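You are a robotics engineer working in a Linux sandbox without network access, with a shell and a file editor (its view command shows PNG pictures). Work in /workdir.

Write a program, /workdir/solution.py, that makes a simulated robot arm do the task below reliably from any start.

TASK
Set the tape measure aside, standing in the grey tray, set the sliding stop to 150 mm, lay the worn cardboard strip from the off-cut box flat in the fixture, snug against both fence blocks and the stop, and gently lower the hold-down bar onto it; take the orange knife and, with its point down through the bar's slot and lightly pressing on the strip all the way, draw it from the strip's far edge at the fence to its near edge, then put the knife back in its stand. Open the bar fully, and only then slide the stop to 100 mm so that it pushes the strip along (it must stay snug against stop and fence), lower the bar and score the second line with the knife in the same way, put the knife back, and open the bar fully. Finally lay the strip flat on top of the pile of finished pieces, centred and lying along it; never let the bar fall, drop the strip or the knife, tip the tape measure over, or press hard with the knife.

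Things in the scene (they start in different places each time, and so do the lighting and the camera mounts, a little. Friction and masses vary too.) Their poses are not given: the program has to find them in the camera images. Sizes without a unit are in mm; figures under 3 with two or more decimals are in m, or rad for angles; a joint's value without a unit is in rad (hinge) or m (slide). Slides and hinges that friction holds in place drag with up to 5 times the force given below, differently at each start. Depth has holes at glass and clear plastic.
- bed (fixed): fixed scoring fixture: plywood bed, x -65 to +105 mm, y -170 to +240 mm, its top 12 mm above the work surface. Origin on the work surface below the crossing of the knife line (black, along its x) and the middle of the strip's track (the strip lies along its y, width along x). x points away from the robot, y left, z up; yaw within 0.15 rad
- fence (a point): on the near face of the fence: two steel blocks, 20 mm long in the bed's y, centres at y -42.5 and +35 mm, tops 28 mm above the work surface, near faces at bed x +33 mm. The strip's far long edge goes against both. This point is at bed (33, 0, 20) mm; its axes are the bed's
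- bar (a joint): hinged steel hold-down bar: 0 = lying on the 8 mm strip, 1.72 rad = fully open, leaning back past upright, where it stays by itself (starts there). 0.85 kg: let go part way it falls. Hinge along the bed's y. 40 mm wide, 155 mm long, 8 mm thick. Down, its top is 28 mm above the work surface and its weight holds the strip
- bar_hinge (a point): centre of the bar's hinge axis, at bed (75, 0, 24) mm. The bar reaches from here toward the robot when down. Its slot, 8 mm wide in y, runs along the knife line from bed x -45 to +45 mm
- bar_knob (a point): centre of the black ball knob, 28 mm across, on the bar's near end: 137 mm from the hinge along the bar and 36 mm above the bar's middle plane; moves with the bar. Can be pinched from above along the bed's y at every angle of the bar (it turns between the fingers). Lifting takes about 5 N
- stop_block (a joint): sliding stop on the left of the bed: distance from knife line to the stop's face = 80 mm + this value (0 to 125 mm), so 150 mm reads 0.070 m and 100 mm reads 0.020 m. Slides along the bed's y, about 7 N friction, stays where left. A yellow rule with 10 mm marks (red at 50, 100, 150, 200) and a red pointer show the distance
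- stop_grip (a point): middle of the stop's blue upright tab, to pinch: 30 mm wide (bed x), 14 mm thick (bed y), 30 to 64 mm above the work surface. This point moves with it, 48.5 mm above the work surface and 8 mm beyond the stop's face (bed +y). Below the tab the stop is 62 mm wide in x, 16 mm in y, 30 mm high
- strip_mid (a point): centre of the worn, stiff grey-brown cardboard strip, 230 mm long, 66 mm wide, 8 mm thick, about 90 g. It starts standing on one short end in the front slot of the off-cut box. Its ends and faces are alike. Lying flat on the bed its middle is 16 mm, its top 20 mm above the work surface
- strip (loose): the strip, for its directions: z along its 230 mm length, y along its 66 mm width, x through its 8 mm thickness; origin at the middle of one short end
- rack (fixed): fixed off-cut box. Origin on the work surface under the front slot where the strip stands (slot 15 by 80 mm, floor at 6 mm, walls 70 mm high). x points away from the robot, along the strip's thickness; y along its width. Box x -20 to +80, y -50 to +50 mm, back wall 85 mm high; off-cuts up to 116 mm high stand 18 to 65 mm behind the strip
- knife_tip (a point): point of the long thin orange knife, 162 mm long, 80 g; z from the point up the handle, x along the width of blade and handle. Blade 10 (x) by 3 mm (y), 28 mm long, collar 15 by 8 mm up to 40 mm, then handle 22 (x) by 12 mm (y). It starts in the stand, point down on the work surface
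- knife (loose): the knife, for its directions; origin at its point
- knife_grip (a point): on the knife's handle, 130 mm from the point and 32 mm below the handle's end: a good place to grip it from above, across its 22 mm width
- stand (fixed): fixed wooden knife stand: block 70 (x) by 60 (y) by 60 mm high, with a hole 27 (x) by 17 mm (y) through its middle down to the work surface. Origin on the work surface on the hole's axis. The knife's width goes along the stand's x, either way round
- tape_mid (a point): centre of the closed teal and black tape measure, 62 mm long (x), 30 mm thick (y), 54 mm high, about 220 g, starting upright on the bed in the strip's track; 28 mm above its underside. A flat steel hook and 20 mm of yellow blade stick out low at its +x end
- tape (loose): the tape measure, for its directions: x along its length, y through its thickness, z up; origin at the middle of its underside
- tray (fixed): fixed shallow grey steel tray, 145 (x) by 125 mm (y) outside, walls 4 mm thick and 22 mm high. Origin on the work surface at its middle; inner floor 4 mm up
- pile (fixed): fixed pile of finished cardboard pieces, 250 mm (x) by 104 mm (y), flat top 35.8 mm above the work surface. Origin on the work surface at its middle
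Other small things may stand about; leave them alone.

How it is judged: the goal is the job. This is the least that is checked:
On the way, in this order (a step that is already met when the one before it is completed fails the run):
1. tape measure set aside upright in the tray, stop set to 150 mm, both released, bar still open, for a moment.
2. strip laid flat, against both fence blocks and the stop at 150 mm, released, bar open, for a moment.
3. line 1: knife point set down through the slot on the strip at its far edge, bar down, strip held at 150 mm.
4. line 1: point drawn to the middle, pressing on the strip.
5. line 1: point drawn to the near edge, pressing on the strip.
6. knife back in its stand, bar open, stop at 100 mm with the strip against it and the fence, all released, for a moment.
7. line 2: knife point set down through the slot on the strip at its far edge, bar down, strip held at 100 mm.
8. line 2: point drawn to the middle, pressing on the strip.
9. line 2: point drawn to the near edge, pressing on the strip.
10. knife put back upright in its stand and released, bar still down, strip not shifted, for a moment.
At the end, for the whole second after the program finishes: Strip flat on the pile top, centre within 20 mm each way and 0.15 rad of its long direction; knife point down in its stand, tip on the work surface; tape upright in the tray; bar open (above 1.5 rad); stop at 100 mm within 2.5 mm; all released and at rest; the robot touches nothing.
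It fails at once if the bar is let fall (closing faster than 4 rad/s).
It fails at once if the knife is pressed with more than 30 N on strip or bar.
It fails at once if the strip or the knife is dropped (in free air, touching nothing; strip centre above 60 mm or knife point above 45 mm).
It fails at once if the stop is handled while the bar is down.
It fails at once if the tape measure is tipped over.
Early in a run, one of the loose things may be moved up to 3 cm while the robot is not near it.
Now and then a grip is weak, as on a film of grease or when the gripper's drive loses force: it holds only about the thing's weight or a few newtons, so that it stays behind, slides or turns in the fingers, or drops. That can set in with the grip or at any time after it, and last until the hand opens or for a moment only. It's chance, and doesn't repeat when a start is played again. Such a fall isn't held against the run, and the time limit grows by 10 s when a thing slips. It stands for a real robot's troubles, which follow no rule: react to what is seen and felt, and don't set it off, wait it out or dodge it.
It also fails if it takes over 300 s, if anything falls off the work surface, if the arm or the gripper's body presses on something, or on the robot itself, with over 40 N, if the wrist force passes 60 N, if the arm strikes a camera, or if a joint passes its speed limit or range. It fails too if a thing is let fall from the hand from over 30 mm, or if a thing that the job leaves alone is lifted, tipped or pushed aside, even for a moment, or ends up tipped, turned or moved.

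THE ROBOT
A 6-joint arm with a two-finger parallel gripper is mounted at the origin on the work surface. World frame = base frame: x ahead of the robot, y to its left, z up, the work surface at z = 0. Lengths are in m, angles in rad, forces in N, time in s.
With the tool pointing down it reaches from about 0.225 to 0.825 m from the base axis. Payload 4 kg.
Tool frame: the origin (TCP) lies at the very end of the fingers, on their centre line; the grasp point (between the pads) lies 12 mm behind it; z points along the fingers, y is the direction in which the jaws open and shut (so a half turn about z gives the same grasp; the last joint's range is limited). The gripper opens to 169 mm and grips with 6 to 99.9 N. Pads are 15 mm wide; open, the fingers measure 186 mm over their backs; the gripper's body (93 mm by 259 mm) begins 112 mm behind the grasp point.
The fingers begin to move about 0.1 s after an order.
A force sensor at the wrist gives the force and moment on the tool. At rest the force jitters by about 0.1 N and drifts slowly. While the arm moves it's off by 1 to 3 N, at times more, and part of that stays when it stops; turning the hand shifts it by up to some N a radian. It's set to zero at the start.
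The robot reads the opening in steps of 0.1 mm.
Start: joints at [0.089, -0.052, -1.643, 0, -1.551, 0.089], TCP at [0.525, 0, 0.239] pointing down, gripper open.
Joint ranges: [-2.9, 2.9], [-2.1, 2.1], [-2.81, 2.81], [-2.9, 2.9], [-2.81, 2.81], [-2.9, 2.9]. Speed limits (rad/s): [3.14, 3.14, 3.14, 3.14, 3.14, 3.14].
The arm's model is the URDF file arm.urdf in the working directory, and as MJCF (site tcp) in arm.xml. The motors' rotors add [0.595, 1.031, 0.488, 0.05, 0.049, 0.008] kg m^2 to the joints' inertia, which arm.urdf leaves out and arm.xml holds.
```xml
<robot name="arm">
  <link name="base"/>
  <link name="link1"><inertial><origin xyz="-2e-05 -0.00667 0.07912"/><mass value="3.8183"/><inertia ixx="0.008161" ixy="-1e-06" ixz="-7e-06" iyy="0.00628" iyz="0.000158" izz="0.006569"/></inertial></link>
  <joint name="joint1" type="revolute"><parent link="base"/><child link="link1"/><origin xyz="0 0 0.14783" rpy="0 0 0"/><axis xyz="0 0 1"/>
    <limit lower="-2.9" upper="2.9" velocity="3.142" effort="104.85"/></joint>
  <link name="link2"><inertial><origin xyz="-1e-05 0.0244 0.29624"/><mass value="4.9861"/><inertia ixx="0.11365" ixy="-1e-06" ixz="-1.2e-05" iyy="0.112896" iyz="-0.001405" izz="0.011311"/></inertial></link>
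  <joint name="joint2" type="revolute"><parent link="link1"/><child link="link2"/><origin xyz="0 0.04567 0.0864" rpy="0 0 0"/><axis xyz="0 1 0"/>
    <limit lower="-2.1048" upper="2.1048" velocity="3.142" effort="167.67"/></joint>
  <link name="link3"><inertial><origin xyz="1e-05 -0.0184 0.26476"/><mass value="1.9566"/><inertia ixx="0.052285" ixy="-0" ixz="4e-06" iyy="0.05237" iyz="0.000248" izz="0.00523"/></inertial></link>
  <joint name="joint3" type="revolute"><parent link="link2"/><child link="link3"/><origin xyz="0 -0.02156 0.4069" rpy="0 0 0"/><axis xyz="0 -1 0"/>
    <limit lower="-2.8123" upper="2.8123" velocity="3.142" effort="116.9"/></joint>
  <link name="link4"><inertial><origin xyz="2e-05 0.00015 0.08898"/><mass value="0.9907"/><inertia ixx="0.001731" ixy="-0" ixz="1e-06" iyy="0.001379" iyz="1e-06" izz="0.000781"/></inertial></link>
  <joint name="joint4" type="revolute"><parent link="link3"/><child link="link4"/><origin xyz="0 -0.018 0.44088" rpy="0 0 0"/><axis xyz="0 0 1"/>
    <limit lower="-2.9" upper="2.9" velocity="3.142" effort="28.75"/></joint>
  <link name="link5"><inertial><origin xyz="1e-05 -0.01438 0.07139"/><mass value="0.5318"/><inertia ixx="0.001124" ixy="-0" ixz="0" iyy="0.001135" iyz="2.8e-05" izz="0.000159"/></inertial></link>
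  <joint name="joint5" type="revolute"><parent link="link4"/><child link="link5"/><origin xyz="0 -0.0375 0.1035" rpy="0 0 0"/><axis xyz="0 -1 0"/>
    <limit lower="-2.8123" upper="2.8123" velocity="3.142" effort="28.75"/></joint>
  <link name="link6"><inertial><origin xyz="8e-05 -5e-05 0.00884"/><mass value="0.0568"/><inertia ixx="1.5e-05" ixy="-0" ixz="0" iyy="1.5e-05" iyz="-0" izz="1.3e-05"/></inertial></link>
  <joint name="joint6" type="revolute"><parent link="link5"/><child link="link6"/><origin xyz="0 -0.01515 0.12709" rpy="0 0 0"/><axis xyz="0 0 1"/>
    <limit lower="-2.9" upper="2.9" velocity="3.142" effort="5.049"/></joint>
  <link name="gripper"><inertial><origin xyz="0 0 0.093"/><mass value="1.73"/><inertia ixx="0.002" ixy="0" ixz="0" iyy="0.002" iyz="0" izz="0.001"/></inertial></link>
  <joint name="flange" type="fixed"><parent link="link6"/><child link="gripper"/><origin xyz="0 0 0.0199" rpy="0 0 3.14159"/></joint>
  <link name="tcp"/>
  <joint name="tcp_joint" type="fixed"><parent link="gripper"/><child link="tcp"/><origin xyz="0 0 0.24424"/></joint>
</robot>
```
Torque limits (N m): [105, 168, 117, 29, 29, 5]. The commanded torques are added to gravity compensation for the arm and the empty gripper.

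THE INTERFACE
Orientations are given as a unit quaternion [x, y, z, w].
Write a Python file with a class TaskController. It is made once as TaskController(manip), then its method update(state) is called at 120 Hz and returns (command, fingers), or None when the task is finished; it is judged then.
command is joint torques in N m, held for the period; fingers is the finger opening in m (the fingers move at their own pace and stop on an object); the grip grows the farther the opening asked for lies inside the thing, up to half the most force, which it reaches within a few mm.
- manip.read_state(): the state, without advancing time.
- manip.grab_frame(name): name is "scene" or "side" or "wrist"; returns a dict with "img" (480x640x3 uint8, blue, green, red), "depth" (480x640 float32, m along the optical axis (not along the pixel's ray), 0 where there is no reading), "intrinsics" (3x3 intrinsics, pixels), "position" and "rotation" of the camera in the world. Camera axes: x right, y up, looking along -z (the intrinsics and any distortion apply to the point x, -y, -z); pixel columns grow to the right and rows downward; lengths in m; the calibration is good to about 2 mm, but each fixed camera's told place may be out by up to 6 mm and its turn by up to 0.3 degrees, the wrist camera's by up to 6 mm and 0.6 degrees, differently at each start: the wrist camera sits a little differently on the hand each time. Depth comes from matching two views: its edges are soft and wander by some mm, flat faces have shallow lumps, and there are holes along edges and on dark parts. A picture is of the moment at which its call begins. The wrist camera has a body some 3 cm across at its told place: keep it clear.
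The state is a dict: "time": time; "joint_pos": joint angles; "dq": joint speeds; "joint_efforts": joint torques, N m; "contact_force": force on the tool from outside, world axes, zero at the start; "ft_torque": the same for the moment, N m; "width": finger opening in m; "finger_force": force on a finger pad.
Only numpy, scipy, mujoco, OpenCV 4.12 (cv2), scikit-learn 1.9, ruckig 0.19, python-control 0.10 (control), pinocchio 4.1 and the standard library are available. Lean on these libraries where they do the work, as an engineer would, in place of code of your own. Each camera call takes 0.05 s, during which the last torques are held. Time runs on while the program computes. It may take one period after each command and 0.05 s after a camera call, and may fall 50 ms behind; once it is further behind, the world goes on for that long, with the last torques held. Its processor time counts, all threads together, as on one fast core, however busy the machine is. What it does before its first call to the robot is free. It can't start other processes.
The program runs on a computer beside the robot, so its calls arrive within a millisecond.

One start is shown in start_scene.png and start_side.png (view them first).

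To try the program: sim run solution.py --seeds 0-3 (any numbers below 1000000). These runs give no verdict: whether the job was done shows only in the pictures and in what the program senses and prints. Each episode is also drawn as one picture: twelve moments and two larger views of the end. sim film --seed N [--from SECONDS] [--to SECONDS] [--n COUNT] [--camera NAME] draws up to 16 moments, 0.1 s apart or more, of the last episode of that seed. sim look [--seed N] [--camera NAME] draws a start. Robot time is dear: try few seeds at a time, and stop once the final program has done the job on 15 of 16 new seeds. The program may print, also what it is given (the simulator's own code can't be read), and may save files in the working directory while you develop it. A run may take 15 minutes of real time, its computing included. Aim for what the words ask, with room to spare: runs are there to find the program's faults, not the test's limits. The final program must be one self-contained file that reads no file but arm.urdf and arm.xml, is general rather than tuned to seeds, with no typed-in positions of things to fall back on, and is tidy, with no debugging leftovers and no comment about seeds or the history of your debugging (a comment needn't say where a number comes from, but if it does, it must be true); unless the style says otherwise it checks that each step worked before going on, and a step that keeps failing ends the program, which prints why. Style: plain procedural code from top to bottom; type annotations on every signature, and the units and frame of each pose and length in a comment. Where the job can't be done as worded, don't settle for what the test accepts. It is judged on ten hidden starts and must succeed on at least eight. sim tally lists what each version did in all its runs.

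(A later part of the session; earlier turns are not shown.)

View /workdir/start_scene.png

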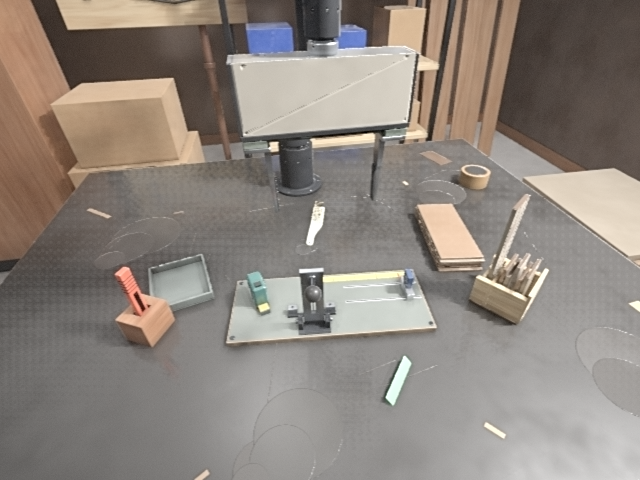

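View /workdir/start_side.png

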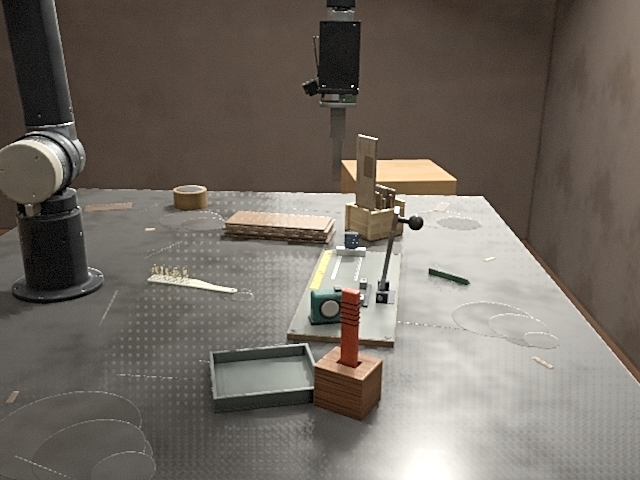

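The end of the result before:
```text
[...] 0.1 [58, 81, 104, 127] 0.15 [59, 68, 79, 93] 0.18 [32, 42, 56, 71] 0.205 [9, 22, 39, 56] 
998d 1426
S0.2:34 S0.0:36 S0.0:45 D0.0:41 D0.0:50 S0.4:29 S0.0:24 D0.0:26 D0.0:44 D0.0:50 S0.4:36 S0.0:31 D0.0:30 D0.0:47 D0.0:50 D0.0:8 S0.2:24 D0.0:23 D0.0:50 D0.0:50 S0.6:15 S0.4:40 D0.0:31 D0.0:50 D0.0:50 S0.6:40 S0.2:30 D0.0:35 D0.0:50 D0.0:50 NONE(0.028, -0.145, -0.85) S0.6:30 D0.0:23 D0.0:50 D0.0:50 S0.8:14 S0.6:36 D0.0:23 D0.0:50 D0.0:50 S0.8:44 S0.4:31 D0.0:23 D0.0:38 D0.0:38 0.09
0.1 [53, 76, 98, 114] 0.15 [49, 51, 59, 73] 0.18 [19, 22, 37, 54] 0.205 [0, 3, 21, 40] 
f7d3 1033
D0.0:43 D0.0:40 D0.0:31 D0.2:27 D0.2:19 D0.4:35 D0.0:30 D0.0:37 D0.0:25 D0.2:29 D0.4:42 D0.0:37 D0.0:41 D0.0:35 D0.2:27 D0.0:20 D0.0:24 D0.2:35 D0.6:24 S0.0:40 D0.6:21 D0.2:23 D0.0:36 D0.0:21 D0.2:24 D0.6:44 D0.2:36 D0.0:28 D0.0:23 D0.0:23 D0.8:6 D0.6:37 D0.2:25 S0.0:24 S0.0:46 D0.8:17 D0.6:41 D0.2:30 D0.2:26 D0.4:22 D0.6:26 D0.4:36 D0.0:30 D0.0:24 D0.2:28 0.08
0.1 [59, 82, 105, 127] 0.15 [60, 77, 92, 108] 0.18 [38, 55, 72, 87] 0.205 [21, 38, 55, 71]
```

```bash
cd /workdir && wc -l solution.py && sed -n 1,480p solution.py
```

```bash
cd /workdir && sed -n 480,930p solution.py
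```

```bash
cd /workdir && sed -n 930,1400p solution.py; cat dev/wrap.py; cat dev/ed.py
```

```text
1476 solution.py
"""Score a cardboard strip twice in the fixture and lay it on the pile.

Units are m, rad, N and s throughout. A Pose is a 4x4 rigid transform. Poses, points and
directions are in the world frame unless a comment names another frame.

Every routine that takes robot time is a generator that yields one command per control period,
so the job reads as straight-line code: see do_job at the end of the file.
"""
from collections import deque
from collections.abc import Callable, Generator, Iterator
from dataclasses import dataclass, field, replace
from itertools import chain, product
from typing import Any

import cv2
import mujoco
import numpy as np
import ruckig
from scipy.interpolate import CubicSpline
from scipy.ndimage import map_coordinates
from scipy.optimize import least_squares
from scipy.spatial.transform import Rotation

type Array = np.ndarray
type Pose = np.ndarray
type Command = tuple[Array, float]  # joint torques (N m), finger opening (m)
type Steps[Result] = Generator[Command, None, Result]
type Level = Callable[[Array], float]  # height (m) to carry a thing at over a point (m, world)
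type Test = Callable[[], bool]
type Box = tuple[Array, Array]  # lowest and highest corner, m


class JobError(Exception):
    """A step cannot be completed; the message says why."""


# ---------------------------------------------------------------- the robot

PERIOD = 1 / 120
JOINT_RANGE = np.array([2.9, 2.1, 2.81, 2.9, 2.81, 2.9]) - 0.1  # rad, with a margin
STIFFNESS = np.array([1200.0, 2200.0, 1300.0, 190.0, 190.0, 30.0])  # N m/rad
DAMPING = np.array([50.0, 105.0, 52.0, 6.8, 6.8, 0.7])  # N m s/rad, on the motor's speed
LINK_DAMPING = np.array([70.0, 0.0, 0.0, 2.5, 2.5, 0.0])  # N m s/rad, stops links coasting through backlash
CREEP_GAIN = np.array([4.0, 10.0, 10.0, 10.0, 10.0, 10.0])  # 1/s, how readily an error frees a stuck joint
DRY_FRICTION = np.array([1.9, 4.2, 4.0, 0.6, 0.58, 0.09])  # N m, measured on the arm
VISCOUS_FRICTION = np.array([1.9, 1.4, 1.4, 0.6, 0.6, 0.45])  # N m s/rad, approximate
JOINT_SPEED, JOINT_ACCEL, TCP_ACCEL = 2.0, 6.0, 1.6  # rad/s, rad/s^2, m/s^2
FAST, CAREFUL, CREEP = 0.55, 0.15, 0.02  # TCP speeds, m/s
CRUISE_HEIGHT = 0.215  # m, TCP height that clears the open bar and the knife
WIDE_OPEN = 0.169  # m, which takes the fingers out of the wrist camera's way
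FIRM_GRIP = 42.0  # N on a pad; a sound grip gives 50
PAD_HALF_WIDTH = 0.0075  # m, along tool x
GRASP_DEPTH = 0.012  # m, from the TCP back to the grasp point
HAND_BOXES = [  # tool frame: body, wrist camera, wrist
    (np.array([-0.063, -0.130, -0.245]), np.array([0.030, 0.130, -0.124])),
    (np.array([0.050, -0.003, -0.246]), np.array([0.092, 0.039, -0.204])),
    (np.array([-0.050, -0.050, -0.430]), np.array([0.050, 0.050, -0.245])),
]
FINGER_BOXES = [  # tool frame with y from the pad's face: pad (less the tip, which skims the surface), shank
    (np.array([-0.0075, 0.0, -0.072]), np.array([0.0075, 0.0085, -0.007])),
    (np.array([-0.012, 0.002, -0.124]), np.array([0.012, 0.014, -0.072])),
]

# ---------------------------------------------------------------- the things (all lengths in m)

BED_SIZE = np.array([0.170, 0.410])
BED_MIDDLE = (0.020, 0.035)  # bed frame x, y
BED_TOP = 0.012
FENCE_X, FENCE_BLOCKS_Y = 0.033, (-0.0425, 0.035)  # bed frame
HINGE = (0.075, 0.0, 0.024)  # bed frame
KNOB = (-0.137, 0.0, 0.036)  # from the hinge, bed axes, bar down
KNOB_RADIUS = 0.014
BAR_OPEN = 1.72  # rad
TAB_SIZE = np.array([0.030, 0.014])  # bed x, y
TAB_OFFSET, TAB_MIDDLE, TAB_TOP, STOP_TOP = 0.008, 0.0485, 0.064, 0.030  # beyond the face; heights
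STOP_SETTINGS = (0.150, 0.100)  # bed frame y of the stop's face
STRIP_SIZE = np.array([0.230, 0.066, 0.008])  # strip frame: centred, x long, z out of a face
RACK_FLOOR, RACK_WALL, RACK_CONTENTS = 0.006, 0.070, 0.116  # heights
KNIFE_LENGTH, KNIFE_WIDTH, KNIFE_THICKNESS = 0.162, 0.022, 0.012  # knife frame: point, z up, x wide
HANDLE_LENGTH = 0.122
STAND_SIZE, STAND_TOP = np.array([0.070, 0.060]), 0.060
TAPE_SIZE = np.array([0.062, 0.030, 0.054])  # tape frame: middle of the underside, x long, z up
TRAY_SIZE, TRAY_TOP, TRAY_FLOOR = np.array([0.145, 0.125]), 0.022, 0.004
PILE_SIZE, PILE_TOP = np.array([0.250, 0.104]), 0.0358

ATTEMPTS = 5  # tries of a step before the program gives up
SCORING_FORCE = 6.0  # N
EDGE_MARGIN = 0.002  # m, how far inside the strip's edges the knife's point starts and ends
KNIFE_GRIP = 0.092  # m, from the knife's point to the TCP
STRIP_CRUISE_HEIGHT = 0.22  # m, TCP height with the strip in the hand
SNUG = 0.001  # m, the largest gap between the strip and the fence or the stop
STANDING, LEVEL = np.cos(0.3), np.cos(0.025)  # least upward part of an axis that counts as such
STRIP_OPENING = 0.074  # m, narrow enough for the far finger to fit behind the strip at the fence

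MODEL = mujoco.MjModel.from_xml_path("arm.xml")
MODEL.opt.gravity[:] = 0  # the robot compensates gravity itself
MODEL.opt.disableflags |= mujoco.mjtDisableBit.mjDSBL_CONSTRAINT
DATA = mujoco.MjData(MODEL)


@dataclass
class Robot:
    manip: Any
    state: dict[str, Any]
    target: Array  # joint angles being servoed to, rad
    opening: float  # finger opening asked for, m
    integral: Array = field(default_factory=lambda: np.zeros(6))  # N m
    error: Array = field(default_factory=lambda: np.zeros(6))  # rad
    error_rate: Array = field(default_factory=lambda: np.zeros(6))  # rad/s, filtered
    forces: deque = field(default_factory=lambda: deque(maxlen=6))  # latest wrist forces, N, world
    mount: Pose = field(default_factory=lambda: np.eye(4))  # true wrist camera, told camera frame


@dataclass
class View:
    hsv: Array  # image, OpenCV hue, saturation, value
    points: Array  # per pixel, m, world; NaN without a reading
    smooth: Array  # per pixel: not on a jump in depth
    camera: Pose
    intrinsics: Array  # pixels


@dataclass
class Scene:
    """What is known of the things. Poses have their origins on the work surface, as the task gives them."""
    bed: Pose
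    tray: Pose
    stand: Pose
    pile: Pose
    tall: Array  # points on things high enough to meet the gripper's body, m, world
    fixture: Array  # points on the empty fixture and round it, m, world
    strip_spot: Array  # where the strip was last seen or held, m, world
    strip_in_rack: bool = True


@dataclass
class Load:
    """A thing in the fingers."""
    width: float  # between the fingers, m
    grasp: Pose  # the tool in the thing's frame, as last seen
    see: Callable[[View, Pose, Pose], Pose | None]  # (wrist view, tool pose, last grasp) -> grasp


# ---------------------------------------------------------------- geometry

def at(x: float = 0.0, y: float = 0.0, z: float = 0.0, yaw: float = 0.0, pitch: float = 0.0) -> Pose:
    """Shift (m), then turn about z, then about y (rad)."""
    cy, sy, cp, sp = np.cos(yaw), np.sin(yaw), np.cos(pitch), np.sin(pitch)
    return np.array([[cy * cp, -sy, cy * sp, x], [sy * cp, cy, sy * sp, y], [-sp, 0, cp, z], [0, 0, 0, 1]])


def hand(x: float, y: float, z: float, yaw: float = 0.0, tilt: float = 0.0) -> Pose:
    """Tool pointing down at (x, y, z) with its camera side toward yaw; tilt swings the tips that way."""
    return at(x, y, z, yaw, -tilt) @ np.diag([1.0, -1.0, -1.0, 1.0])


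def rigid(rotation: Array, position: Array) -> Pose:
    pose = np.eye(4)
    pose[:3, :3], pose[:3, 3] = rotation, position
    return pose


def raised(pose: Pose, height: float) -> Pose:
    return at(z=height) @ pose


def inverse(pose: Pose) -> Pose:
    return rigid(pose[:3, :3].T, -pose[:3, :3].T @ pose[:3, 3])


def transform(pose: Pose, points: Array) -> Array:
    return np.asarray(points) @ pose[:3, :3].T + pose[:3, 3]


def heading(pose: Pose) -> float:
    return float(np.arctan2(pose[1, 0], pose[0, 0]))


def unit(vector: Array) -> Array:
    return vector / np.linalg.norm(vector)


def wrapped(angle: float, period: float) -> float:
    return (angle + period / 2) % period - period / 2


def between(start: Pose, end: Pose, count: int) -> list[Pose]:
    """Evenly spaced poses on the straight way from start to end."""
    turn = Rotation.from_matrix(end[:3, :3] @ start[:3, :3].T).as_rotvec()
    return [rigid(cv2.Rodrigues(turn * part)[0] @ start[:3, :3], (1 - part) * start[:3, 3] + part * end[:3, 3])
            for part in np.linspace(0, 1, count)]


def box_distance(points: Array, box: Box) -> float:
    """Distance (m) from a box to the nearest of some points in the same frame; zero if one is inside."""
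    offsets = points - np.clip(points, *box)
    return float(np.sqrt(np.einsum("ij,ij->i", offsets, offsets).min(initial=1.0)))


# ---------------------------------------------------------------- kinematics

def forward(joints: Array) -> Pose:
    DATA.qpos[:] = joints
    mujoco.mj_kinematics(MODEL, DATA)
    return rigid(DATA.site_xmat[0].reshape(3, 3), DATA.site_xpos[0])


def jacobian(joints: Array) -> Array:
    forward(joints)
    mujoco.mj_comPos(MODEL, DATA)
    matrix = np.zeros((6, 6))
    mujoco.mj_jacSite(MODEL, DATA, matrix[:3], matrix[3:], 0)
    return matrix


def solve_near(pose: Pose, joints: Array) -> Array | None:
    """Joint angles for a tool pose, by damped Newton steps from a guess."""
    for _ in range(40):
        now = forward(joints)
        error = np.r_[pose[:3, 3] - now[:3, 3], cv2.Rodrigues(pose[:3, :3] @ now[:3, :3].T)[0].ravel()]
        if np.abs(error).max() < 1e-6:
            return joints
        matrix = jacobian(joints)
        step = np.linalg.solve(matrix.T @ matrix + 1e-5 * np.eye(6), matrix.T @ error)
        joints = joints + step / max(1.0, np.abs(step).max() / 0.4)
    return None


def solve(pose: Pose) -> Array | None:
    """Joint angles for a tool pose with the elbow up and the wrist bent down, if within range."""
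    wrist = transform(pose, [0, 0, -0.39])
    swing = np.arctan2(wrist[1], wrist[0])
    joints = solve_near(pose, np.array([swing, 0, -1.8, 0, -1.3, wrapped(swing - heading(pose), 2 * np.pi)]))
    if joints is None:
        return None
    joints = wrapped(joints, 2 * np.pi)
    return joints if np.all(np.abs(joints) < JOINT_RANGE) and joints[4] < -0.15 else None


def room(pose: Pose, opening: float, obstacles: Array) -> tuple[float, float]:
    """Distances (m) to the nearest obstacle point from the hand's bulk and from its fingers, at a tool pose."""
    local = transform(inverse(pose), obstacles)
    bulk = min(box_distance(local, box) for box in HAND_BOXES)
    local[:, 1] = np.abs(local[:, 1]) - opening / 2
    return bulk, min(box_distance(local, box) for box in FINGER_BOXES)


def ranked[Option](options: list[tuple[Option, float, list[Pose]]], opening: float,
                   obstacles: Array) -> Iterator[Option]:
    """The options that the arm can reach with room to spare, best first.

    Each comes with a cost, worth that much (m) room round the hand, and the tool poses it needs.
    """
    scored = []
    for option, cost, poses in options:
        bulk, fingers = np.min([room(pose, opening, obstacles) for pose in poses], axis=0)
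        if bulk > 0.005 and fingers > 0.001:
            scored.append((cost - min(bulk, 0.025) - 4 * min(fingers, 0.004), option, poses))
    for _, option, poses in sorted(scored, key=lambda entry: entry[0]):
        if all(solve(pose) is not None for pose in poses):
            yield option


def first[Option](options: Iterator[Option], purpose: str) -> Option:
    for option in options:
        return option
    raise JobError(f"there is no room within the arm's reach to {purpose}")


# ---------------------------------------------------------------- motion

def report(robot: Robot, text: str) -> None:
    print(f"{robot.state['time']:5.1f} s: {text}")


def tool(robot: Robot) -> Pose:
    return forward(robot.state["joint_pos"])


def wrist_force(robot: Robot) -> Array:
    return np.mean(robot.forces, axis=0)


def servo(robot: Robot, speed: Array | float = 0.0, accel: Array | float = 0.0) -> Command:
    """Torques that track robot.target: inverse dynamics, friction compensation and PID."""
    DATA.qpos[:], DATA.qvel[:], DATA.qacc[:] = robot.target, speed, accel
    mujoco.mj_inverse(MODEL, DATA)
    error = robot.target - robot.state["joint_pos"]
    robot.error_rate = (robot.error_rate + (error - robot.error) / PERIOD) / 2
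    robot.error = error
    notable = error - np.clip(error, -1e-4, 1e-4)
    limit = 0.7 * DRY_FRICTION
    robot.integral = np.clip(robot.integral + 2.5 * STIFFNESS * notable * PERIOD, -limit, limit)
    friction = VISCOUS_FRICTION * speed + 0.8 * DRY_FRICTION * np.clip((speed + CREEP_GAIN * notable) / 0.01, -1, 1)
    feedback = STIFFNESS * error + DAMPING * (speed - robot.state["dq"]) + LINK_DAMPING * robot.error_rate
    return DATA.qfrc_inverse + friction + feedback + robot.integral, robot.opening


def wait(robot: Robot, seconds: float) -> Steps[None]:
    for _ in range(round(seconds / PERIOD)):
        yield servo(robot)


def rest(robot: Robot) -> Steps[None]:
    """Leave the arm to its own friction, so that it stays put during a picture or a long computation."""
    yield np.zeros(6), robot.opening


def relax(robot: Robot) -> Steps[None]:
    """Stop pressing on whatever the hand touches."""
    robot.target = np.array(robot.state["joint_pos"])
    robot.integral, robot.error = np.zeros(6), np.zeros(6)
    yield from wait(robot, 0.1)


def pressed(robot: Robot, limit: float, direction: Array | None = None) -> Test:
    """A test for the wrist force having changed by more than limit (N), along direction if given."""
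    zero = wrist_force(robot)
    if direction is None:
        return lambda: np.linalg.norm(wrist_force(robot) - zero) > limit
    return lambda: (wrist_force(robot) - zero) @ direction > limit


def weakened(robot: Robot) -> Test:
    """A test for a firm grip having lost its force, or the thing having left the fingers."""
    width, was_firm = robot.state["width"], firm(robot)
    return lambda: abs(robot.state["width"] - width) > 0.003 or (was_firm and not firm(robot))


def firm(robot: Robot) -> bool:
    return robot.state["finger_force"] > FIRM_GRIP


def holding(robot: Robot, width: float) -> bool:
    """Whether the fingers are closed on something about width (m) across."""
    return abs(robot.state["width"] - width) < 0.004 and robot.opening < width


def either(one: Test, other: Test) -> Test:
    return lambda: one() or other()


def follow(robot: Robot, poses: list[Pose], speed: float, halt: Test | None = None,
           guesses: Array | None = None) -> Steps[bool]:
    """Move through evenly spaced tool poses from the present one. False if halt() cut the move short."""
    knots = [robot.target]
    for index, pose in enumerate(poses[1:], 1):
        joints = solve_near(pose, knots[-1] if guesses is None else guesses[index])
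        if joints is None or np.any(np.abs(joints) > JOINT_RANGE + 0.05):
            raise JobError(f"the arm cannot reach {np.round(pose[:3, 3], 3)} m")
        knots.append(joints)
    curve = CubicSpline(np.linspace(0, 1, len(knots)), knots)
    turn = np.abs(np.diff(knots, axis=0)).max() * (len(knots) - 1) + 1e-4
    length = np.linalg.norm(np.diff([pose[:3, 3] for pose in poses], axis=0), axis=1).max() * (len(knots) - 1) + 1e-4
    timer, now, out = ruckig.Ruckig(1, PERIOD), ruckig.InputParameter(1), ruckig.OutputParameter(1)
    accel = min(TCP_ACCEL / length, 8 * speed / length, JOINT_ACCEL / turn)
    now.target_position, now.max_velocity = [1.0], [min(speed / length, JOINT_SPEED / turn)]
    now.max_acceleration, now.max_jerk = [accel], [8 * accel]
    completed, result = True, ruckig.Result.Working
    while result == ruckig.Result.Working:
        if completed and halt is not None and halt():
            completed = False
            now.control_interface = ruckig.ControlInterface.Velocity
            now.max_acceleration, now.max_jerk = [3 * accel], [150 * accel]
        result = timer.update(now, out)
        out.pass_to_input(now)
        along, rate, change = out.new_position[0], out.new_velocity[0], out.new_acceleration[0]
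        robot.target = curve(along)
        yield servo(robot, curve(along, 1) * rate, curve(along, 1) * change + curve(along, 2) * rate**2)
    return completed


def move(robot: Robot, goal: Pose, speed: float, halt: Test | None = None) -> Steps[bool]:
    """Move the tool in a straight line. False if halt() cut the move short."""
    start = forward(robot.target)
    turn = Rotation.from_matrix(goal[:3, :3] @ start[:3, :3].T).magnitude()
    count = 4 + int(np.linalg.norm(goal[:3, 3] - start[:3, 3]) / 0.03 + turn / 0.15)
    return (yield from follow(robot, between(start, goal, count), speed, halt))


def rise(robot: Robot, height: float, speed: float = FAST, halt: Test | None = None) -> Steps[bool]:
    """Move the TCP straight up to height (m) if it is lower. False if halt() cut the move short."""
    start = forward(robot.target)
    return start[2, 3] > height - 0.005 or (yield from move(robot, raised(start, height - start[2, 3]), speed, halt))


def travel(robot: Robot, goal: Pose, height: float = CRUISE_HEIGHT, speed: float = FAST,
           halt: Test | None = None) -> Steps[bool]:
    """Rise to height (m), swing over to above the goal and come down to it."""
    if not (yield from rise(robot, height, speed, halt)):
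        return False
    above = raised(goal, max(0.0, height - goal[2, 3]))
    joints = solve(above)
    if joints is None:
        raise JobError(f"the arm cannot reach {np.round(above[:3, 3], 3)} m")
    guesses = np.linspace(robot.target, joints, 16)
    poses = [forward(guess) for guess in guesses]
    for pose, level in zip(poses, np.linspace(poses[0][2, 3], above[2, 3], len(poses))):
        pose[2, 3] = level
    if not (yield from follow(robot, poses, speed, halt, guesses)):
        return False
    return above[2, 3] - goal[2, 3] < 1e-6 or (yield from move(robot, goal, speed, halt))


def reach(robot: Robot, goal: Pose) -> Steps[bool]:
    """Bring the open fingers round a thing. If they bump into something, back out and return False."""
    start = forward(robot.target)
    yield from release(robot, robot.opening)
    yield from wait(robot, 0.1)
    if (yield from move(robot, goal, 0.1, pressed(robot, 9.0))):
        yield from wait(robot, 0.15)
        return True
    yield from move(robot, start, CAREFUL)
    return False


def touch_down(robot: Robot, depth: float, force: float) -> Steps[bool]:
    """Creep down by at most depth (m); True if something pushed back with force (N)."""
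    yield from wait(robot, 0.2)
    below = raised(forward(robot.target), -depth)
    return not (yield from move(robot, below, CREEP, pressed(robot, force, np.array([0.0, 0.0, 1.0]))))


def drag(robot: Robot, goal: Array, speed: float, press: float = 0.0, zero: float = 0.0) -> Steps[Array | None]:
    """Draw the TCP level to goal (m, world) against friction, without overshoot.

    With press (N) the height yields so that the vertical force stays that far above the sensor's
    reading zero (N). Returns that force (N) for each period, or None if the goal was not reached.
    """
    start, slipped = forward(robot.target), weakened(robot)
    direction = unit(np.r_[goal[:2] - start[:2, 3], 0.0])
    length = (goal - start[:3, 3]) @ direction
    along, rise, pull, left, loads = 0.0, 0.0, 0.0, length, []
    for tick in range(round((length / speed + 4.0) / PERIOD)):
        left = (goal - tool(robot)[:3, 3]) @ direction
        loads.append(wrist_force(robot)[2] - zero)
        if left < 0.0002 or abs(rise) > 0.004 or slipped():
            break
        if press:
            rise += np.clip(0.0015 * (loads[-1] - press), -0.01, 0.01) * PERIOD
        lag = along - (length - left)
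        pace = min(speed, 3 * speed * tick * PERIOD, 0.003 + 4 * (length - along), 5 * max(0.0, 0.006 - lag))
        along = min(along + pace * PERIOD, length + 0.0003)
        pull = np.clip(pull + 9000 * lag * PERIOD, -5.0, 45.0)
        previous = robot.target
        robot.target = solve_near(rigid(start[:3, :3], start[:3, 3] + along * direction + [0, 0, rise]), previous)
        torques, opening = servo(robot, (robot.target - previous) / PERIOD)
        yield torques + jacobian(robot.target)[:3].T @ (pull * direction), opening
    yield from relax(robot)
    return np.array(loads) if left < 0.001 else None


def close(robot: Robot, width: float) -> Steps[None]:
    """Close the fingers with full force on something width (m) across and wait until they stand."""
    robot.opening = max(0.0, width - 0.012)
    widths = deque(maxlen=12)
    for tick in range(round(1.5 / PERIOD)):
        yield servo(robot)
        widths.append(robot.state["width"])
        if tick * PERIOD > 0.3 and np.ptp(widths) < 0.00025:
            break


def regrip(robot: Robot, width: float) -> Steps[None]:
    """Take a fresh grip on a thing that rests on something, too quickly for it to topple."""
    report(robot, "the grip is weak: gripping afresh")
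    robot.opening = width + 0.008
    yield from wait(robot, 0.09)
    yield from close(robot, width)


def grip(robot: Robot, width: float) -> Steps[bool]:
    """Close the fingers; True if they stop firmly on something about width (m) across."""
    yield from close(robot, width)
    if holding(robot, width) and not firm(robot):
        yield from regrip(robot, width)
    return holding(robot, width) and firm(robot)


def release(robot: Robot, opening: float) -> Steps[None]:
```

```text
def release(robot: Robot, opening: float) -> Steps[None]:
    """Open the fingers to opening (m)."""
    robot.opening = opening
    for _ in range(round(1.2 / PERIOD)):
        yield servo(robot)
        if abs(robot.state["width"] - opening) < 0.001:
            break


def pick_up(robot: Robot, at_thing: Pose, width: float, lifted: Pose) -> Steps[bool]:
    """Reach the tool pose at_thing, grip and move to lifted. If the grip gives way, put the thing back."""
    opening = robot.opening
    if not (yield from reach(robot, at_thing)):
        return False
    if (yield from grip(robot, width)):
        if (yield from move(robot, lifted, CAREFUL, weakened(robot))):
            return True
        report(robot, "the grip gave way while lifting: putting the thing back")
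        if holding(robot, width):
            yield from move(robot, at_thing, 0.06, pressed(robot, 6.0))
            yield from relax(robot)
    yield from release(robot, opening)
    yield from move(robot, forward(robot.target) @ at(z=-0.04), CAREFUL)
    return False


# ---------------------------------------------------------------- seeing

def develop(frame: dict[str, Any], mount: Pose) -> View:
    """Turn a camera frame into world points, with the camera's told pose corrected by mount."""
    camera = rigid(Rotation.from_quat(frame["rotation"]).as_matrix(), frame["position"]) @ mount
    intrinsics = np.asarray(frame["intrinsics"])
    depth = cv2.medianBlur(frame["depth"], 3)
    smooth = (cv2.morphologyEx(depth, cv2.MORPH_GRADIENT, np.ones((3, 3))) < 0.025 * depth) & (depth >= 0.12)
    depth[depth < 0.12] = np.nan  # holes, and the gripper's own body
    right = ((np.arange(depth.shape[1]) - intrinsics[0, 2]) / intrinsics[0, 0]).astype(np.float32)
    up = ((intrinsics[1, 2] - np.arange(depth.shape[0])) / intrinsics[1, 1]).astype(np.float32)
    points = cv2.transform(cv2.merge([right * depth, up[:, None] * depth, -depth]), camera[:3])
    return View(cv2.cvtColor(cv2.blur(frame["img"], (3, 3)), cv2.COLOR_BGR2HSV), points, smooth, camera, intrinsics)


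def corrected(view: View, mount: Pose) -> View:
    """The same view with its camera's pose corrected by mount (camera frame)."""
    camera = view.camera @ mount
    return replace(view, camera=camera, points=cv2.transform(view.points, (camera @ inverse(view.camera))[:3]))


def look(robot: Robot) -> Steps[View]:
    """Take a wrist picture from where the arm stands."""
    yield from wait(robot, 0.15)
    yield from rest(robot)
    return develop(robot.manip.grab_frame("wrist"), robot.mount)


def look_down(robot: Robot, point: Array, yaw: float, height: float = CRUISE_HEIGHT) -> Steps[View]:
    """Take a wrist picture with the camera over a point (m, world) and the TCP at height (m)."""
    yield from travel(robot, at(point[0], point[1], 0, yaw) @ hand(-0.071, 0.018, height), min(height, CRUISE_HEIGHT))
    return (yield from look(robot))


def look_fixed(robot: Robot, name: str) -> Steps[View]:
    """Take a picture with a fixed camera, levelled on the work surface."""
    yield from rest(robot)
    view = develop(robot.manip.grab_frame(name), np.eye(4))
    points = view.points[::6, ::6][within_reach(view.points[::6, ::6])]
    plane = np.zeros(3)
    for band in (0.012, 0.005, 0.003):
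        design = np.c_[points[:, :2], np.ones(len(points))]
        flat = np.abs(points[:, 2] - design @ plane) < band
        plane = np.linalg.lstsq(design[flat], points[flat, 2], rcond=None)[0]
    view.points[..., 2] -= view.points[..., :2] @ plane[:2] + plane[2]
    return view


def within_reach(points: Array) -> Array:
    radius = np.hypot(points[..., 0], points[..., 1])
    return (radius > 0.2) & (radius < 0.9) & (points[..., 0] > 0.1) & (points[..., 2] > -0.02)


def coloured(view: View, hues: tuple[int, int], saturation: int) -> Array:
    """Mask of pixels in a range of OpenCV hues (which may wrap past red) and at least that saturated."""
    hue = (view.hsv[..., 0].astype(int) - hues[0]) % 180
    return (hue <= (hues[1] - hues[0]) % 180) & (view.hsv[..., 1] >= saturation)


def biggest_patch(mask: Array) -> Array:
    _, labels, stats, _ = cv2.connectedComponentsWithStats(mask.astype(np.uint8))
    return labels == 1 + np.argmax(stats[1:, cv2.CC_STAT_AREA]) if len(stats) > 1 else mask


def thinned(points: Array, cell: float) -> Array:
    """One point per cube of side cell (m)."""
    cells = np.floor(points / cell).astype(np.int64)
    return points[np.unique(cells @ [1 << 24, 1 << 12, 1], return_index=True)[1]]


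def surface_points(view: View, below: float = 0.185) -> Array:
    """A sparse copy of the sound points in a view that lie lower than below (m), and so are not on the hand."""
    return thinned(view.points[view.smooth & (view.points[..., 2] < below) & within_reach(view.points)], 0.003)


def near(points: Array, spot: Array, radius: float) -> Array:
    """Mask of the points within radius (m) of the vertical through spot."""
    return np.hypot(points[..., 0] - spot[0], points[..., 1] - spot[1]) < radius


def bounding_rectangle(points: Array) -> tuple[Pose, Array]:
    """Smallest rectangle round the points' x and y: its pose (x along the long side) and size (m)."""
    (x, y), sides, degrees = cv2.minAreaRect(points[:, :2].astype(np.float32))
    yaw = np.radians(degrees) + (np.pi / 2 if sides[1] > sides[0] else 0.0)
    return at(x, y, 0, wrapped(yaw, np.pi)), np.array([max(sides), min(sides)])


def search_top(points: Array, size: Array, top: float, name: str, rim: bool = False) -> Pose:
    """Coarse pose of the rectangle of size (m) whose top face, or only its rim, is at height top (m)."""
    cell, corner, shape = 0.004, np.array([0.0, -0.9]), (226, 451)
    heights = np.full(shape, -1.0, np.float32)
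    np.maximum.at(heights, tuple(((points[:, :2] - corner) / cell + 0.5).astype(int).T), points[:, 2])
    level = (np.abs(heights - top) < (0.008 if rim else 0.005)).astype(np.float32)
    reach_cells = int(np.linalg.norm(size) / 2 / cell) + 4
    offsets = np.moveaxis(np.mgrid[-reach_cells:reach_cells + 1, -reach_cells:reach_cells + 1], 0, -1) * cell
    best, pose = 0.0, None
    for yaw in np.radians(np.arange(-90, 90, 6 if size.max() < 0.3 else 3)):
        outside = (np.abs(offsets @ at(yaw=yaw)[:2, :2]) - size / 2).max(axis=-1)
        face = (outside < 0.002) & ((outside > -0.006) | (not rim))
        around = ((outside > 0.005) & (outside < 0.013)) | ((outside < -0.012) & rim)
        score = cv2.filter2D(level, -1, (face / face.sum() - around / around.sum()).astype(np.float32),
                             borderType=cv2.BORDER_CONSTANT)
        if score.max() > best:
            best, pose = score.max(), at(*(corner + cell * np.array(np.unravel_index(score.argmax(), shape))), 0, yaw)
    if best < 0.3:
        raise JobError(f"the {name} is not in sight")
    return pose


def trace_outline(view: View, pose: Pose, size: Array, top: float, base: float, span: float) -> tuple[Array, Array]:
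    """Find a block's sides within span (m) of a rectangle, where the height falls from top to base.

    Returns points on the sides (m, world) and each side's outward normal in the rectangle's frame.
    """
    spots, normals = [], []
    for normal in np.array([[1, 0], [-1, 0], [0, 1], [0, -1]]):
        across = np.abs(normal[::-1])
        half = size @ across / 2 - 0.004
        for offset in np.linspace(-half, half, int(np.clip(half / 0.001, 5, 70))):
            spots.append(np.r_[normal * size / 2 + across * offset, 0.0])
            normals.append(np.r_[normal, 0.0])
    spots, normals = transform(pose, spots), np.array(normals)
    outward, middle = normals @ pose[:3, :3].T, (top + base) / 2
    facing = np.sum((view.camera[:3, 3] - spots) * outward, axis=1) > 0
    spots[:, 2] = np.where(facing, middle, top)
    steps = np.linspace(-span, span, 49)
    seen = transform(inverse(view.camera), spots[:, None] + steps[:, None] * outward[:, None])
    columns = view.intrinsics[0, 2] - view.intrinsics[0, 0] * seen[..., 0] / seen[..., 2]
    rows = view.intrinsics[1, 2] + view.intrinsics[1, 1] * seen[..., 1] / seen[..., 2]
    heights = map_coordinates(view.points[..., 2], [rows, columns], order=1, cval=np.nan)
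    high = heights > middle
    last_high = len(steps) - 1 - np.argmax(high[:, ::-1], axis=1)
    first_low = np.argmax((heights < middle) & (np.arange(len(steps)) > last_high[:, None]), axis=1)
    valid = high.any(axis=1) & (heights[:, -1] < base + 0.3 * (top - base)) & ~(heights > top + 0.004).any(axis=1)
    valid &= (steps[first_low] - steps[last_high]) < 0.003
    edges = spots + outward * ((steps[last_high] + steps[first_low]) / 2)[:, None]
    return edges[valid], normals[valid, :2]


def outline_misfit(edges: Array, normals: Array, pose: Pose, size: Array) -> Array:
    """How far (m) each traced point lies outside its side of the rectangle."""
    return np.sum(transform(inverse(pose), edges)[:, :2] * normals - np.abs(normals) * size / 2, axis=1)


def fit_block(view: View, pose: Pose, size: Array, top: float, base: float, span: float = 0.012) -> Pose | None:
    """Refine the level pose of a block of size (m) that rises from height base to top (m)."""
    for width in (span, 0.006):
        edges, normals = trace_outline(view, pose, size, top, base, width)
        if np.abs(normals).sum(axis=0).min() < 4:
            return None
        fit = least_squares(lambda v: outline_misfit(edges, normals, pose @ at(v[0], v[1], 0, v[2]), size),
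                            np.zeros(3), loss="soft_l1", f_scale=0.0005, x_scale=0.001)
        pose = pose @ at(fit.x[0], fit.x[1], 0, fit.x[2])
    return pose if np.median(np.abs(fit.fun)) < 0.003 else None


def calibrate(views: list[View], middle: Pose) -> tuple[Pose, Pose]:
    """From wrist views of the bed at different hand yaws: the camera's mount correction and the bed's pose.

    The work surface fixes the camera's height and tilt, the bed's outline the rest.
    """
    def mount_of(v: Array) -> Pose:
        return rigid(cv2.Rodrigues(v[3:6])[0], v[:3])

    def misfit(v: Array) -> Array:
        parts, pose = [], middle @ at(v[6], v[7], 0, v[8])
        for camera, floor, rays, levels, normals in sightings:
            camera = camera @ mount_of(v)
            directions = rays @ camera[:3, :3].T
            edges = camera[:3, 3] + directions * ((levels - camera[2, 3]) / directions[:, 2])[:, None]
            parts += [transform(camera, floor)[:, 2], outline_misfit(edges, normals, pose, BED_SIZE)]
        return np.concatenate(parts)

    values = np.zeros(9)
    for span, band in ((0.02, 0.009), (0.008, 0.003), (0.006, 0.002)):
        sightings = []
        for told in views:
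            view = corrected(told, mount_of(values))
            sparse = view.points[::14, ::14].reshape(-1, 3)
            floor = sparse[np.abs(sparse[:, 2] - np.nanpercentile(sparse[:, 2], 20)) < band]
            level = float(np.median(floor[:, 2]))
            edges, normals = trace_outline(view, middle @ at(values[6], values[7], 0, values[8]), BED_SIZE,
                                           level + BED_TOP, level, span)
            if len(edges) < 60:
                raise JobError("the bed's outline is not in sight")
            to_camera = inverse(view.camera)
            sightings.append((told.camera, transform(to_camera, floor), transform(to_camera, edges),
                              edges[:, 2] - level, normals))
        fit = least_squares(misfit, values, loss="soft_l1", f_scale=0.0005, x_scale=0.001, ftol=1e-4)
        values = fit.x
    if np.median(np.abs(fit.fun)) > 0.001:
        raise JobError("the wrist camera's views of the bed do not agree")
    return mount_of(values), middle @ at(values[6], values[7], 0, values[8]) @ at(-BED_MIDDLE[0], -BED_MIDDLE[1])


def fit_face(points: Array, camera: Pose) -> tuple[Pose, Array]:
    """Pose (x along the length, z toward the camera) and size (m) of the flat face that holds most points."""
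    sample = points[::max(1, len(points) // 1500)].astype(float)
    triples = sample[np.random.default_rng(0).integers(len(sample), size=(80, 3))]
    normals = np.cross(triples[:, 1] - triples[:, 0], triples[:, 2] - triples[:, 0])
    normals /= np.linalg.norm(normals, axis=1, keepdims=True) + 1e-12
    fits = np.abs(sample @ normals.T - np.sum(normals * triples[:, 0], axis=1)) < 0.0012
    flat = sample[fits[:, np.argmax(fits.sum(axis=0) * normals.any(axis=1))]]
    centre = flat.mean(axis=0)
    major, _, normal = np.linalg.svd(flat - centre, full_matrices=False)[2]
    normal = normal * np.sign(normal @ (camera[:3, 3] - centre))
    plane = rigid(np.c_[major, np.cross(normal, major), normal], centre)
    local = transform(inverse(plane), points)
    rectangle, size = bounding_rectangle(local[np.abs(local[:, 2]) < 0.0015])
    return plane @ rectangle, size


def see_tape(view: View) -> Pose | None:
    """Pose of the tape measure, which must be upright; its x may be either way round."""
    teal = biggest_patch(coloured(view, (78, 98), 38) & view.smooth & (view.points[..., 2] < 0.1))
    if teal.sum() < 150:
        return None
    top = float(np.percentile(view.points[teal, 2], 85))
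    upper = view.points[view.smooth & (np.abs(view.points[..., 2] - top + 0.002) < 0.008)]
    upper = upper[near(upper, np.median(view.points[teal], axis=0), 0.048)]
    outline, size = bounding_rectangle(upper)
    if top < TAPE_SIZE[2] - 0.004 or size[1] > TAPE_SIZE[1] + 0.012:
        raise JobError("the tape measure is not upright")
    return raised(outline, top - TAPE_SIZE[2])


def see_stop(view: View, bed: Pose) -> float:
    """Bed frame y (m) of the stop's face."""
    local = transform(inverse(bed), view.points[view.smooth & (np.abs(view.points[..., 2] - TAB_TOP) < 0.003)])
    local = local[(np.abs(local[:, 0]) < 0.02) & (local[:, 1] > 0.07) & (local[:, 1] < 0.23)]
    if len(local):
        tab = fit_block(view, bed @ at(0, np.median(local[:, 1])), TAB_SIZE, TAB_TOP, STOP_TOP, 0.007)
        if tab is not None:
            return float((inverse(bed) @ tab)[1, 3]) - TAB_OFFSET
    raise JobError("the stop's tab is not in sight")


def knob_centre(bed: Pose, angle: float) -> Array:
    return transform(bed @ at(*HINGE, pitch=angle), KNOB)


def see_bar(view: View, bed: Pose) -> float:
    """The bar's angle (rad), from where its knob is."""
    points = view.points[view.smooth & (view.points[..., 2] > 0.045)]
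    local = transform(inverse(bed @ at(*HINGE)), points)
    points = points[(np.abs(local[:, 1]) < 0.011) & (np.abs(np.hypot(local[:, 0], local[:, 2]) - 0.142) < 0.018)]
    angles = np.arange(-0.08, BAR_OPEN + 0.04, 0.005)
    gaps = np.array([np.linalg.norm(points - knob_centre(bed, angle), axis=1) for angle in angles]) - KNOB_RADIUS
    votes = np.exp(-(gaps / 0.0015) ** 2).sum(axis=1) - (gaps < -0.004).sum(axis=1)
    if votes.max() < 30:
        raise JobError("the bar's knob is not in sight")
    return float(angles[votes.argmax()])


def see_standing_strip(view: View, spot: Array) -> Pose | None:
    """Pose of the strip (x up, z toward the camera) if it stands in the off-cut box near spot (m, world)."""
    heights = view.points[..., 2]
    mask = near(view.points, spot, 0.08) & view.smooth & (heights > RACK_CONTENTS + 0.008) & (heights < 0.32)
    mask = biggest_patch(mask)
    if mask.sum() < 1000:
        return None
    face, size = fit_face(view.points[mask], view.camera)
    if face[2, 0] < 0:
        face = face @ at(yaw=np.pi)
    if abs(size[1] - STRIP_SIZE[1]) > 0.008 or face[2, 0] < STANDING:
        return None
    return face @ at(size[0] / 2 - STRIP_SIZE[0] / 2, 0, -STRIP_SIZE[2] / 2)


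def see_lying_strip(view: View) -> Pose | None:
    """Pose of the strip (z upward) wherever it lies or leans, found as a flat patch of its size."""
    heights = cv2.blur(np.nan_to_num(view.points[..., 2], nan=-1.0), (3, 3))
    bend = cv2.dilate(np.abs(heights - cv2.blur(heights, (7, 7))), np.ones((2, 2)))
    flat = (bend < 0.0006) & (heights > 0.005) & (heights < 0.24)
    count, labels, stats, _ = cv2.connectedComponentsWithStats(flat.astype(np.uint8), connectivity=4)
    for label in range(1, count):
        if stats[label, cv2.CC_STAT_AREA] < 1500:
            continue
        face, size = fit_face(view.points[labels == label], view.camera)
        strip, top = face @ at(z=-STRIP_SIZE[2] / 2), face[2, 3]
        support = face[2, 2] > LEVEL and min(abs(top - BED_TOP), abs(top - PILE_TOP)) < 0.002
        if 0.19 < size[0] < 0.235 and 0.046 < size[1] < 0.07 and face[2, 2] > 0.2 and not support:
            if face[2, 2] < LEVEL:
                return strip
            level = at(*strip[:3, 3], heading(strip))
            exact = fit_block(view, level, STRIP_SIZE[:2], top, top - STRIP_SIZE[2])
            return level if exact is None else exact
    return None


def see_standing_knife(view: View, stand: Pose) -> Pose | None:
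    """Pose of the knife if it is in its stand, from the end of its handle and the hole it leans in."""
    local = transform(inverse(stand), view.points[view.smooth & (np.abs(view.points[..., 2] - 0.175) < 0.027)])
    local = local[np.hypot(local[:, 0], local[:, 1]) < 0.045]
    if len(local) < 60:
        return None
    top = np.percentile(local[:, 2], 70)
    end = bounding_rectangle(local[local[:, 2] > top - 0.005])[0][:2, 3]
    axis = unit(np.r_[end - np.clip(0.3 * end, -0.002, 0.002), top - STAND_TOP])
    across = unit(np.cross(axis, [1.0, 0.0, 0.0]))
    return stand @ rigid(np.c_[np.cross(across, axis), across, axis], np.r_[end, top] - KNIFE_LENGTH * axis)


def see_lying_knife(view: View, stand: Pose) -> tuple[Pose, float] | None:
    """The handle's upper face (origin over the point, x toward the end, z upward) and its width (m)."""
    local = transform(inverse(stand), view.points)
    beside_stand = ~np.all(np.abs(local[..., :2]) < STAND_SIZE / 2 + 0.004, axis=-1) | (local[..., 2] > STAND_TOP + 0.004)
    orange = coloured(view, (172, 11), 70) & beside_stand & (local[..., 2] > 0.006) & (local[..., 2] < 0.18)
    handle = biggest_patch(cv2.morphologyEx(orange.astype(np.uint8), cv2.MORPH_CLOSE, np.ones((7, 7)))) & view.smooth
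    if handle.sum() < 300:
        return None
    face, _ = fit_face(view.points[handle], view.camera)
    local = transform(inverse(face), view.points[view.smooth & near(view.points, face[:3, 3], 0.13)])
    on_face = local[(np.abs(local[:, 2]) < 0.0012) & (np.abs(local[:, 1]) < 0.014) & (np.abs(local[:, 0]) < 0.075)]
    outline, size = bounding_rectangle(on_face)
    if abs(size[0] - HANDLE_LENGTH) > 0.02:
        return None
    face, local = face @ outline, transform(inverse(outline), local)
    broad = size[1] > (KNIFE_WIDTH + KNIFE_THICKNESS) / 2 - 0.002
    width, depth = (KNIFE_WIDTH, KNIFE_THICKNESS) if broad else (KNIFE_THICKNESS, KNIFE_WIDTH)
    beyond = np.abs(local[:, 0]) - HANDLE_LENGTH / 2
    blade = (beyond > 0.003) & (beyond < 0.03) & (np.abs(local[:, 1]) < 0.004) & (np.abs(local[:, 2] + depth / 4) < depth / 3)
    if np.sum(np.sign(local[blade, 0])) > 0:
        face = face @ at(yaw=np.pi)
    return face @ at(size[0] / 2 - KNIFE_LENGTH), width


def see_held_face(view: View, tcp: Pose, toward: Array) -> tuple[Array, Array] | None:
    """The straight face of the thing between the fingers, as a line in the tool's x-z plane.

    Returns the face's end on the side toward (a tool x, z direction) and its direction there; m, tool frame.
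    """
    local = cv2.transform(view.points, inverse(tcp)[:3]).reshape(-1, 3)
    local = local[(np.abs(local[:, 1]) < 0.007) & (local[:, 2] > -0.118) & (local[:, 2] < 0.2)]
    profile = thinned(local * [1, 0, 1], 0.001)[:, ::2]
    angles = np.radians(np.arange(0, 180, 0.5))
    offsets = (profile - [0, -0.008]) @ np.array([-np.sin(angles), np.cos(angles)])
    votes = np.array([np.histogram(column, 26, (-0.0195, 0.0195))[0] for column in offsets.T])
    angle, offset = np.unravel_index(votes.argmax(), votes.shape)
    if votes.max() < 50:
        return None
    inside = np.abs(offsets[:, angle] + 0.01875 - 0.0015 * offset) < 0.0015
    for _ in range(3):
        centre = profile[inside].mean(axis=0)
        along, normal = np.linalg.svd(profile[inside] - centre, full_matrices=False)[2]
        along = along * np.sign(along @ toward)
        inside = np.abs((profile - centre) @ normal) < 0.0009
        lengths = np.sort((profile[inside] - centre) @ along)
        run = max(np.split(lengths, 1 + np.flatnonzero(np.diff(lengths) > 0.006)), key=len)
        inside &= np.abs((profile - centre) @ along - (run[0] + run[-1]) / 2) <= np.ptp(run) / 2
    return (centre + run[-1] * along, along) if np.ptp(run) > 0.06 else None


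def see_held_knife(view: View, tcp: Pose, last: Pose) -> Pose | None:
    """The tool's pose in the knife's frame; last is the same as it was before."""
    face = see_held_face(view, tcp, last[2, :3:2])
    if face is None:
        return None
    (end_x, end_z), (up_x, up_z) = face
    up, wide = np.array([up_x, 0, up_z]), np.array([0, np.sign(last[0, 1]), 0])
    outward = np.array([-up_z, 0, up_x])
    point = np.array([end_x, 0, end_z]) - KNIFE_LENGTH * up - KNIFE_THICKNESS / 2 * outward
    return inverse(rigid(np.c_[wide, np.cross(up, wide), up], point))


def see_held_tape(view: View, tcp: Pose, last: Pose) -> Pose | None:
    """The tool's pose in the tape measure's frame, by the height of its top; last is the same as it was before."""
    local = transform(last @ inverse(tcp), view.points[view.smooth])
    top = local[(np.abs(local[:, 0]) < 0.02) & (np.abs(local[:, 1]) < 0.008) & (np.abs(local[:, 2] - 0.045) < 0.045), 2]
    return raised(last, TAPE_SIZE[2] - np.median(top)) if len(top) > 100 else None


def see_held_strip(view: View, tcp: Pose, last: Pose) -> Pose | None:
    """The tool's pose in the strip's frame; last is the same as it was before."""
    face = see_held_face(view, tcp, last[0, :3:2])
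    if face is None:
        return None
    end, along = face
    return hand(STRIP_SIZE[0] / 2 - end @ along, 0, last[2, 3], 0, np.arctan2(along[1], along[0]))


# ---------------------------------------------------------------- carrying things

def carrying_level(low: float, humps: list[tuple[Pose, float, float]]) -> Level:
    """A carrying height of low (m) that rises smoothly over each hump: its pose, radius (m) and height (m)."""
    def level(point: Array) -> float:
        heights = [low]
        for pose, radius, top in humps:
            away = np.clip((np.linalg.norm(point[:2] - pose[:2, 3]) - radius) / 0.06, 0, 1)
            heights.append(low + (top - low) * np.cos(away * np.pi / 2) ** 2)
        return max(heights)
    return level


def measure_load(robot: Robot, load: Load) -> Steps[float]:
    """Update the grasp from a wrist picture. Returns how far (m) the thing has sunk in the fingers."""
    view = yield from look(robot)
    tcp, last = tool(robot), load.grasp
    seen = load.see(view, tcp, last) if holding(robot, load.width) else None
    if seen is not None:
        load.grasp = seen
    return (tcp @ inverse(last))[2, 3] - (tcp @ inverse(load.grasp))[2, 3]


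def check_load(robot: Robot, load: Load) -> Steps[bool]:
    """Measure the grasp; False if the thing is gone.

    A thing that has slid down may be standing on something in a grip that no longer holds it.
    The hand then follows it down, and grips afresh if the thing did not come along.
    """
    sunk = yield from measure_load(robot, load)
    if sunk > 0.008:
        report(robot, f"the thing has slid {sunk * 1000:.0f} mm in the fingers")
        free = yield from move(robot, raised(forward(robot.target), -sunk), 0.06, pressed(robot, 5.0))
        yield from relax(robot)
        risen = -(yield from measure_load(robot, load))
        if holding(robot, load.width) and (not free or risen > sunk / 2):
            yield from regrip(robot, load.width)
    if not holding(robot, load.width):
        report(robot, "the thing has slipped out of the fingers")
    return holding(robot, load.width)


def carry(robot: Robot, load: Load, goal: Pose, level: Level) -> Steps[bool]:
    """Carry an upright thing, whose origin is its lowest point, to above its pose goal. False if it is lost.
```

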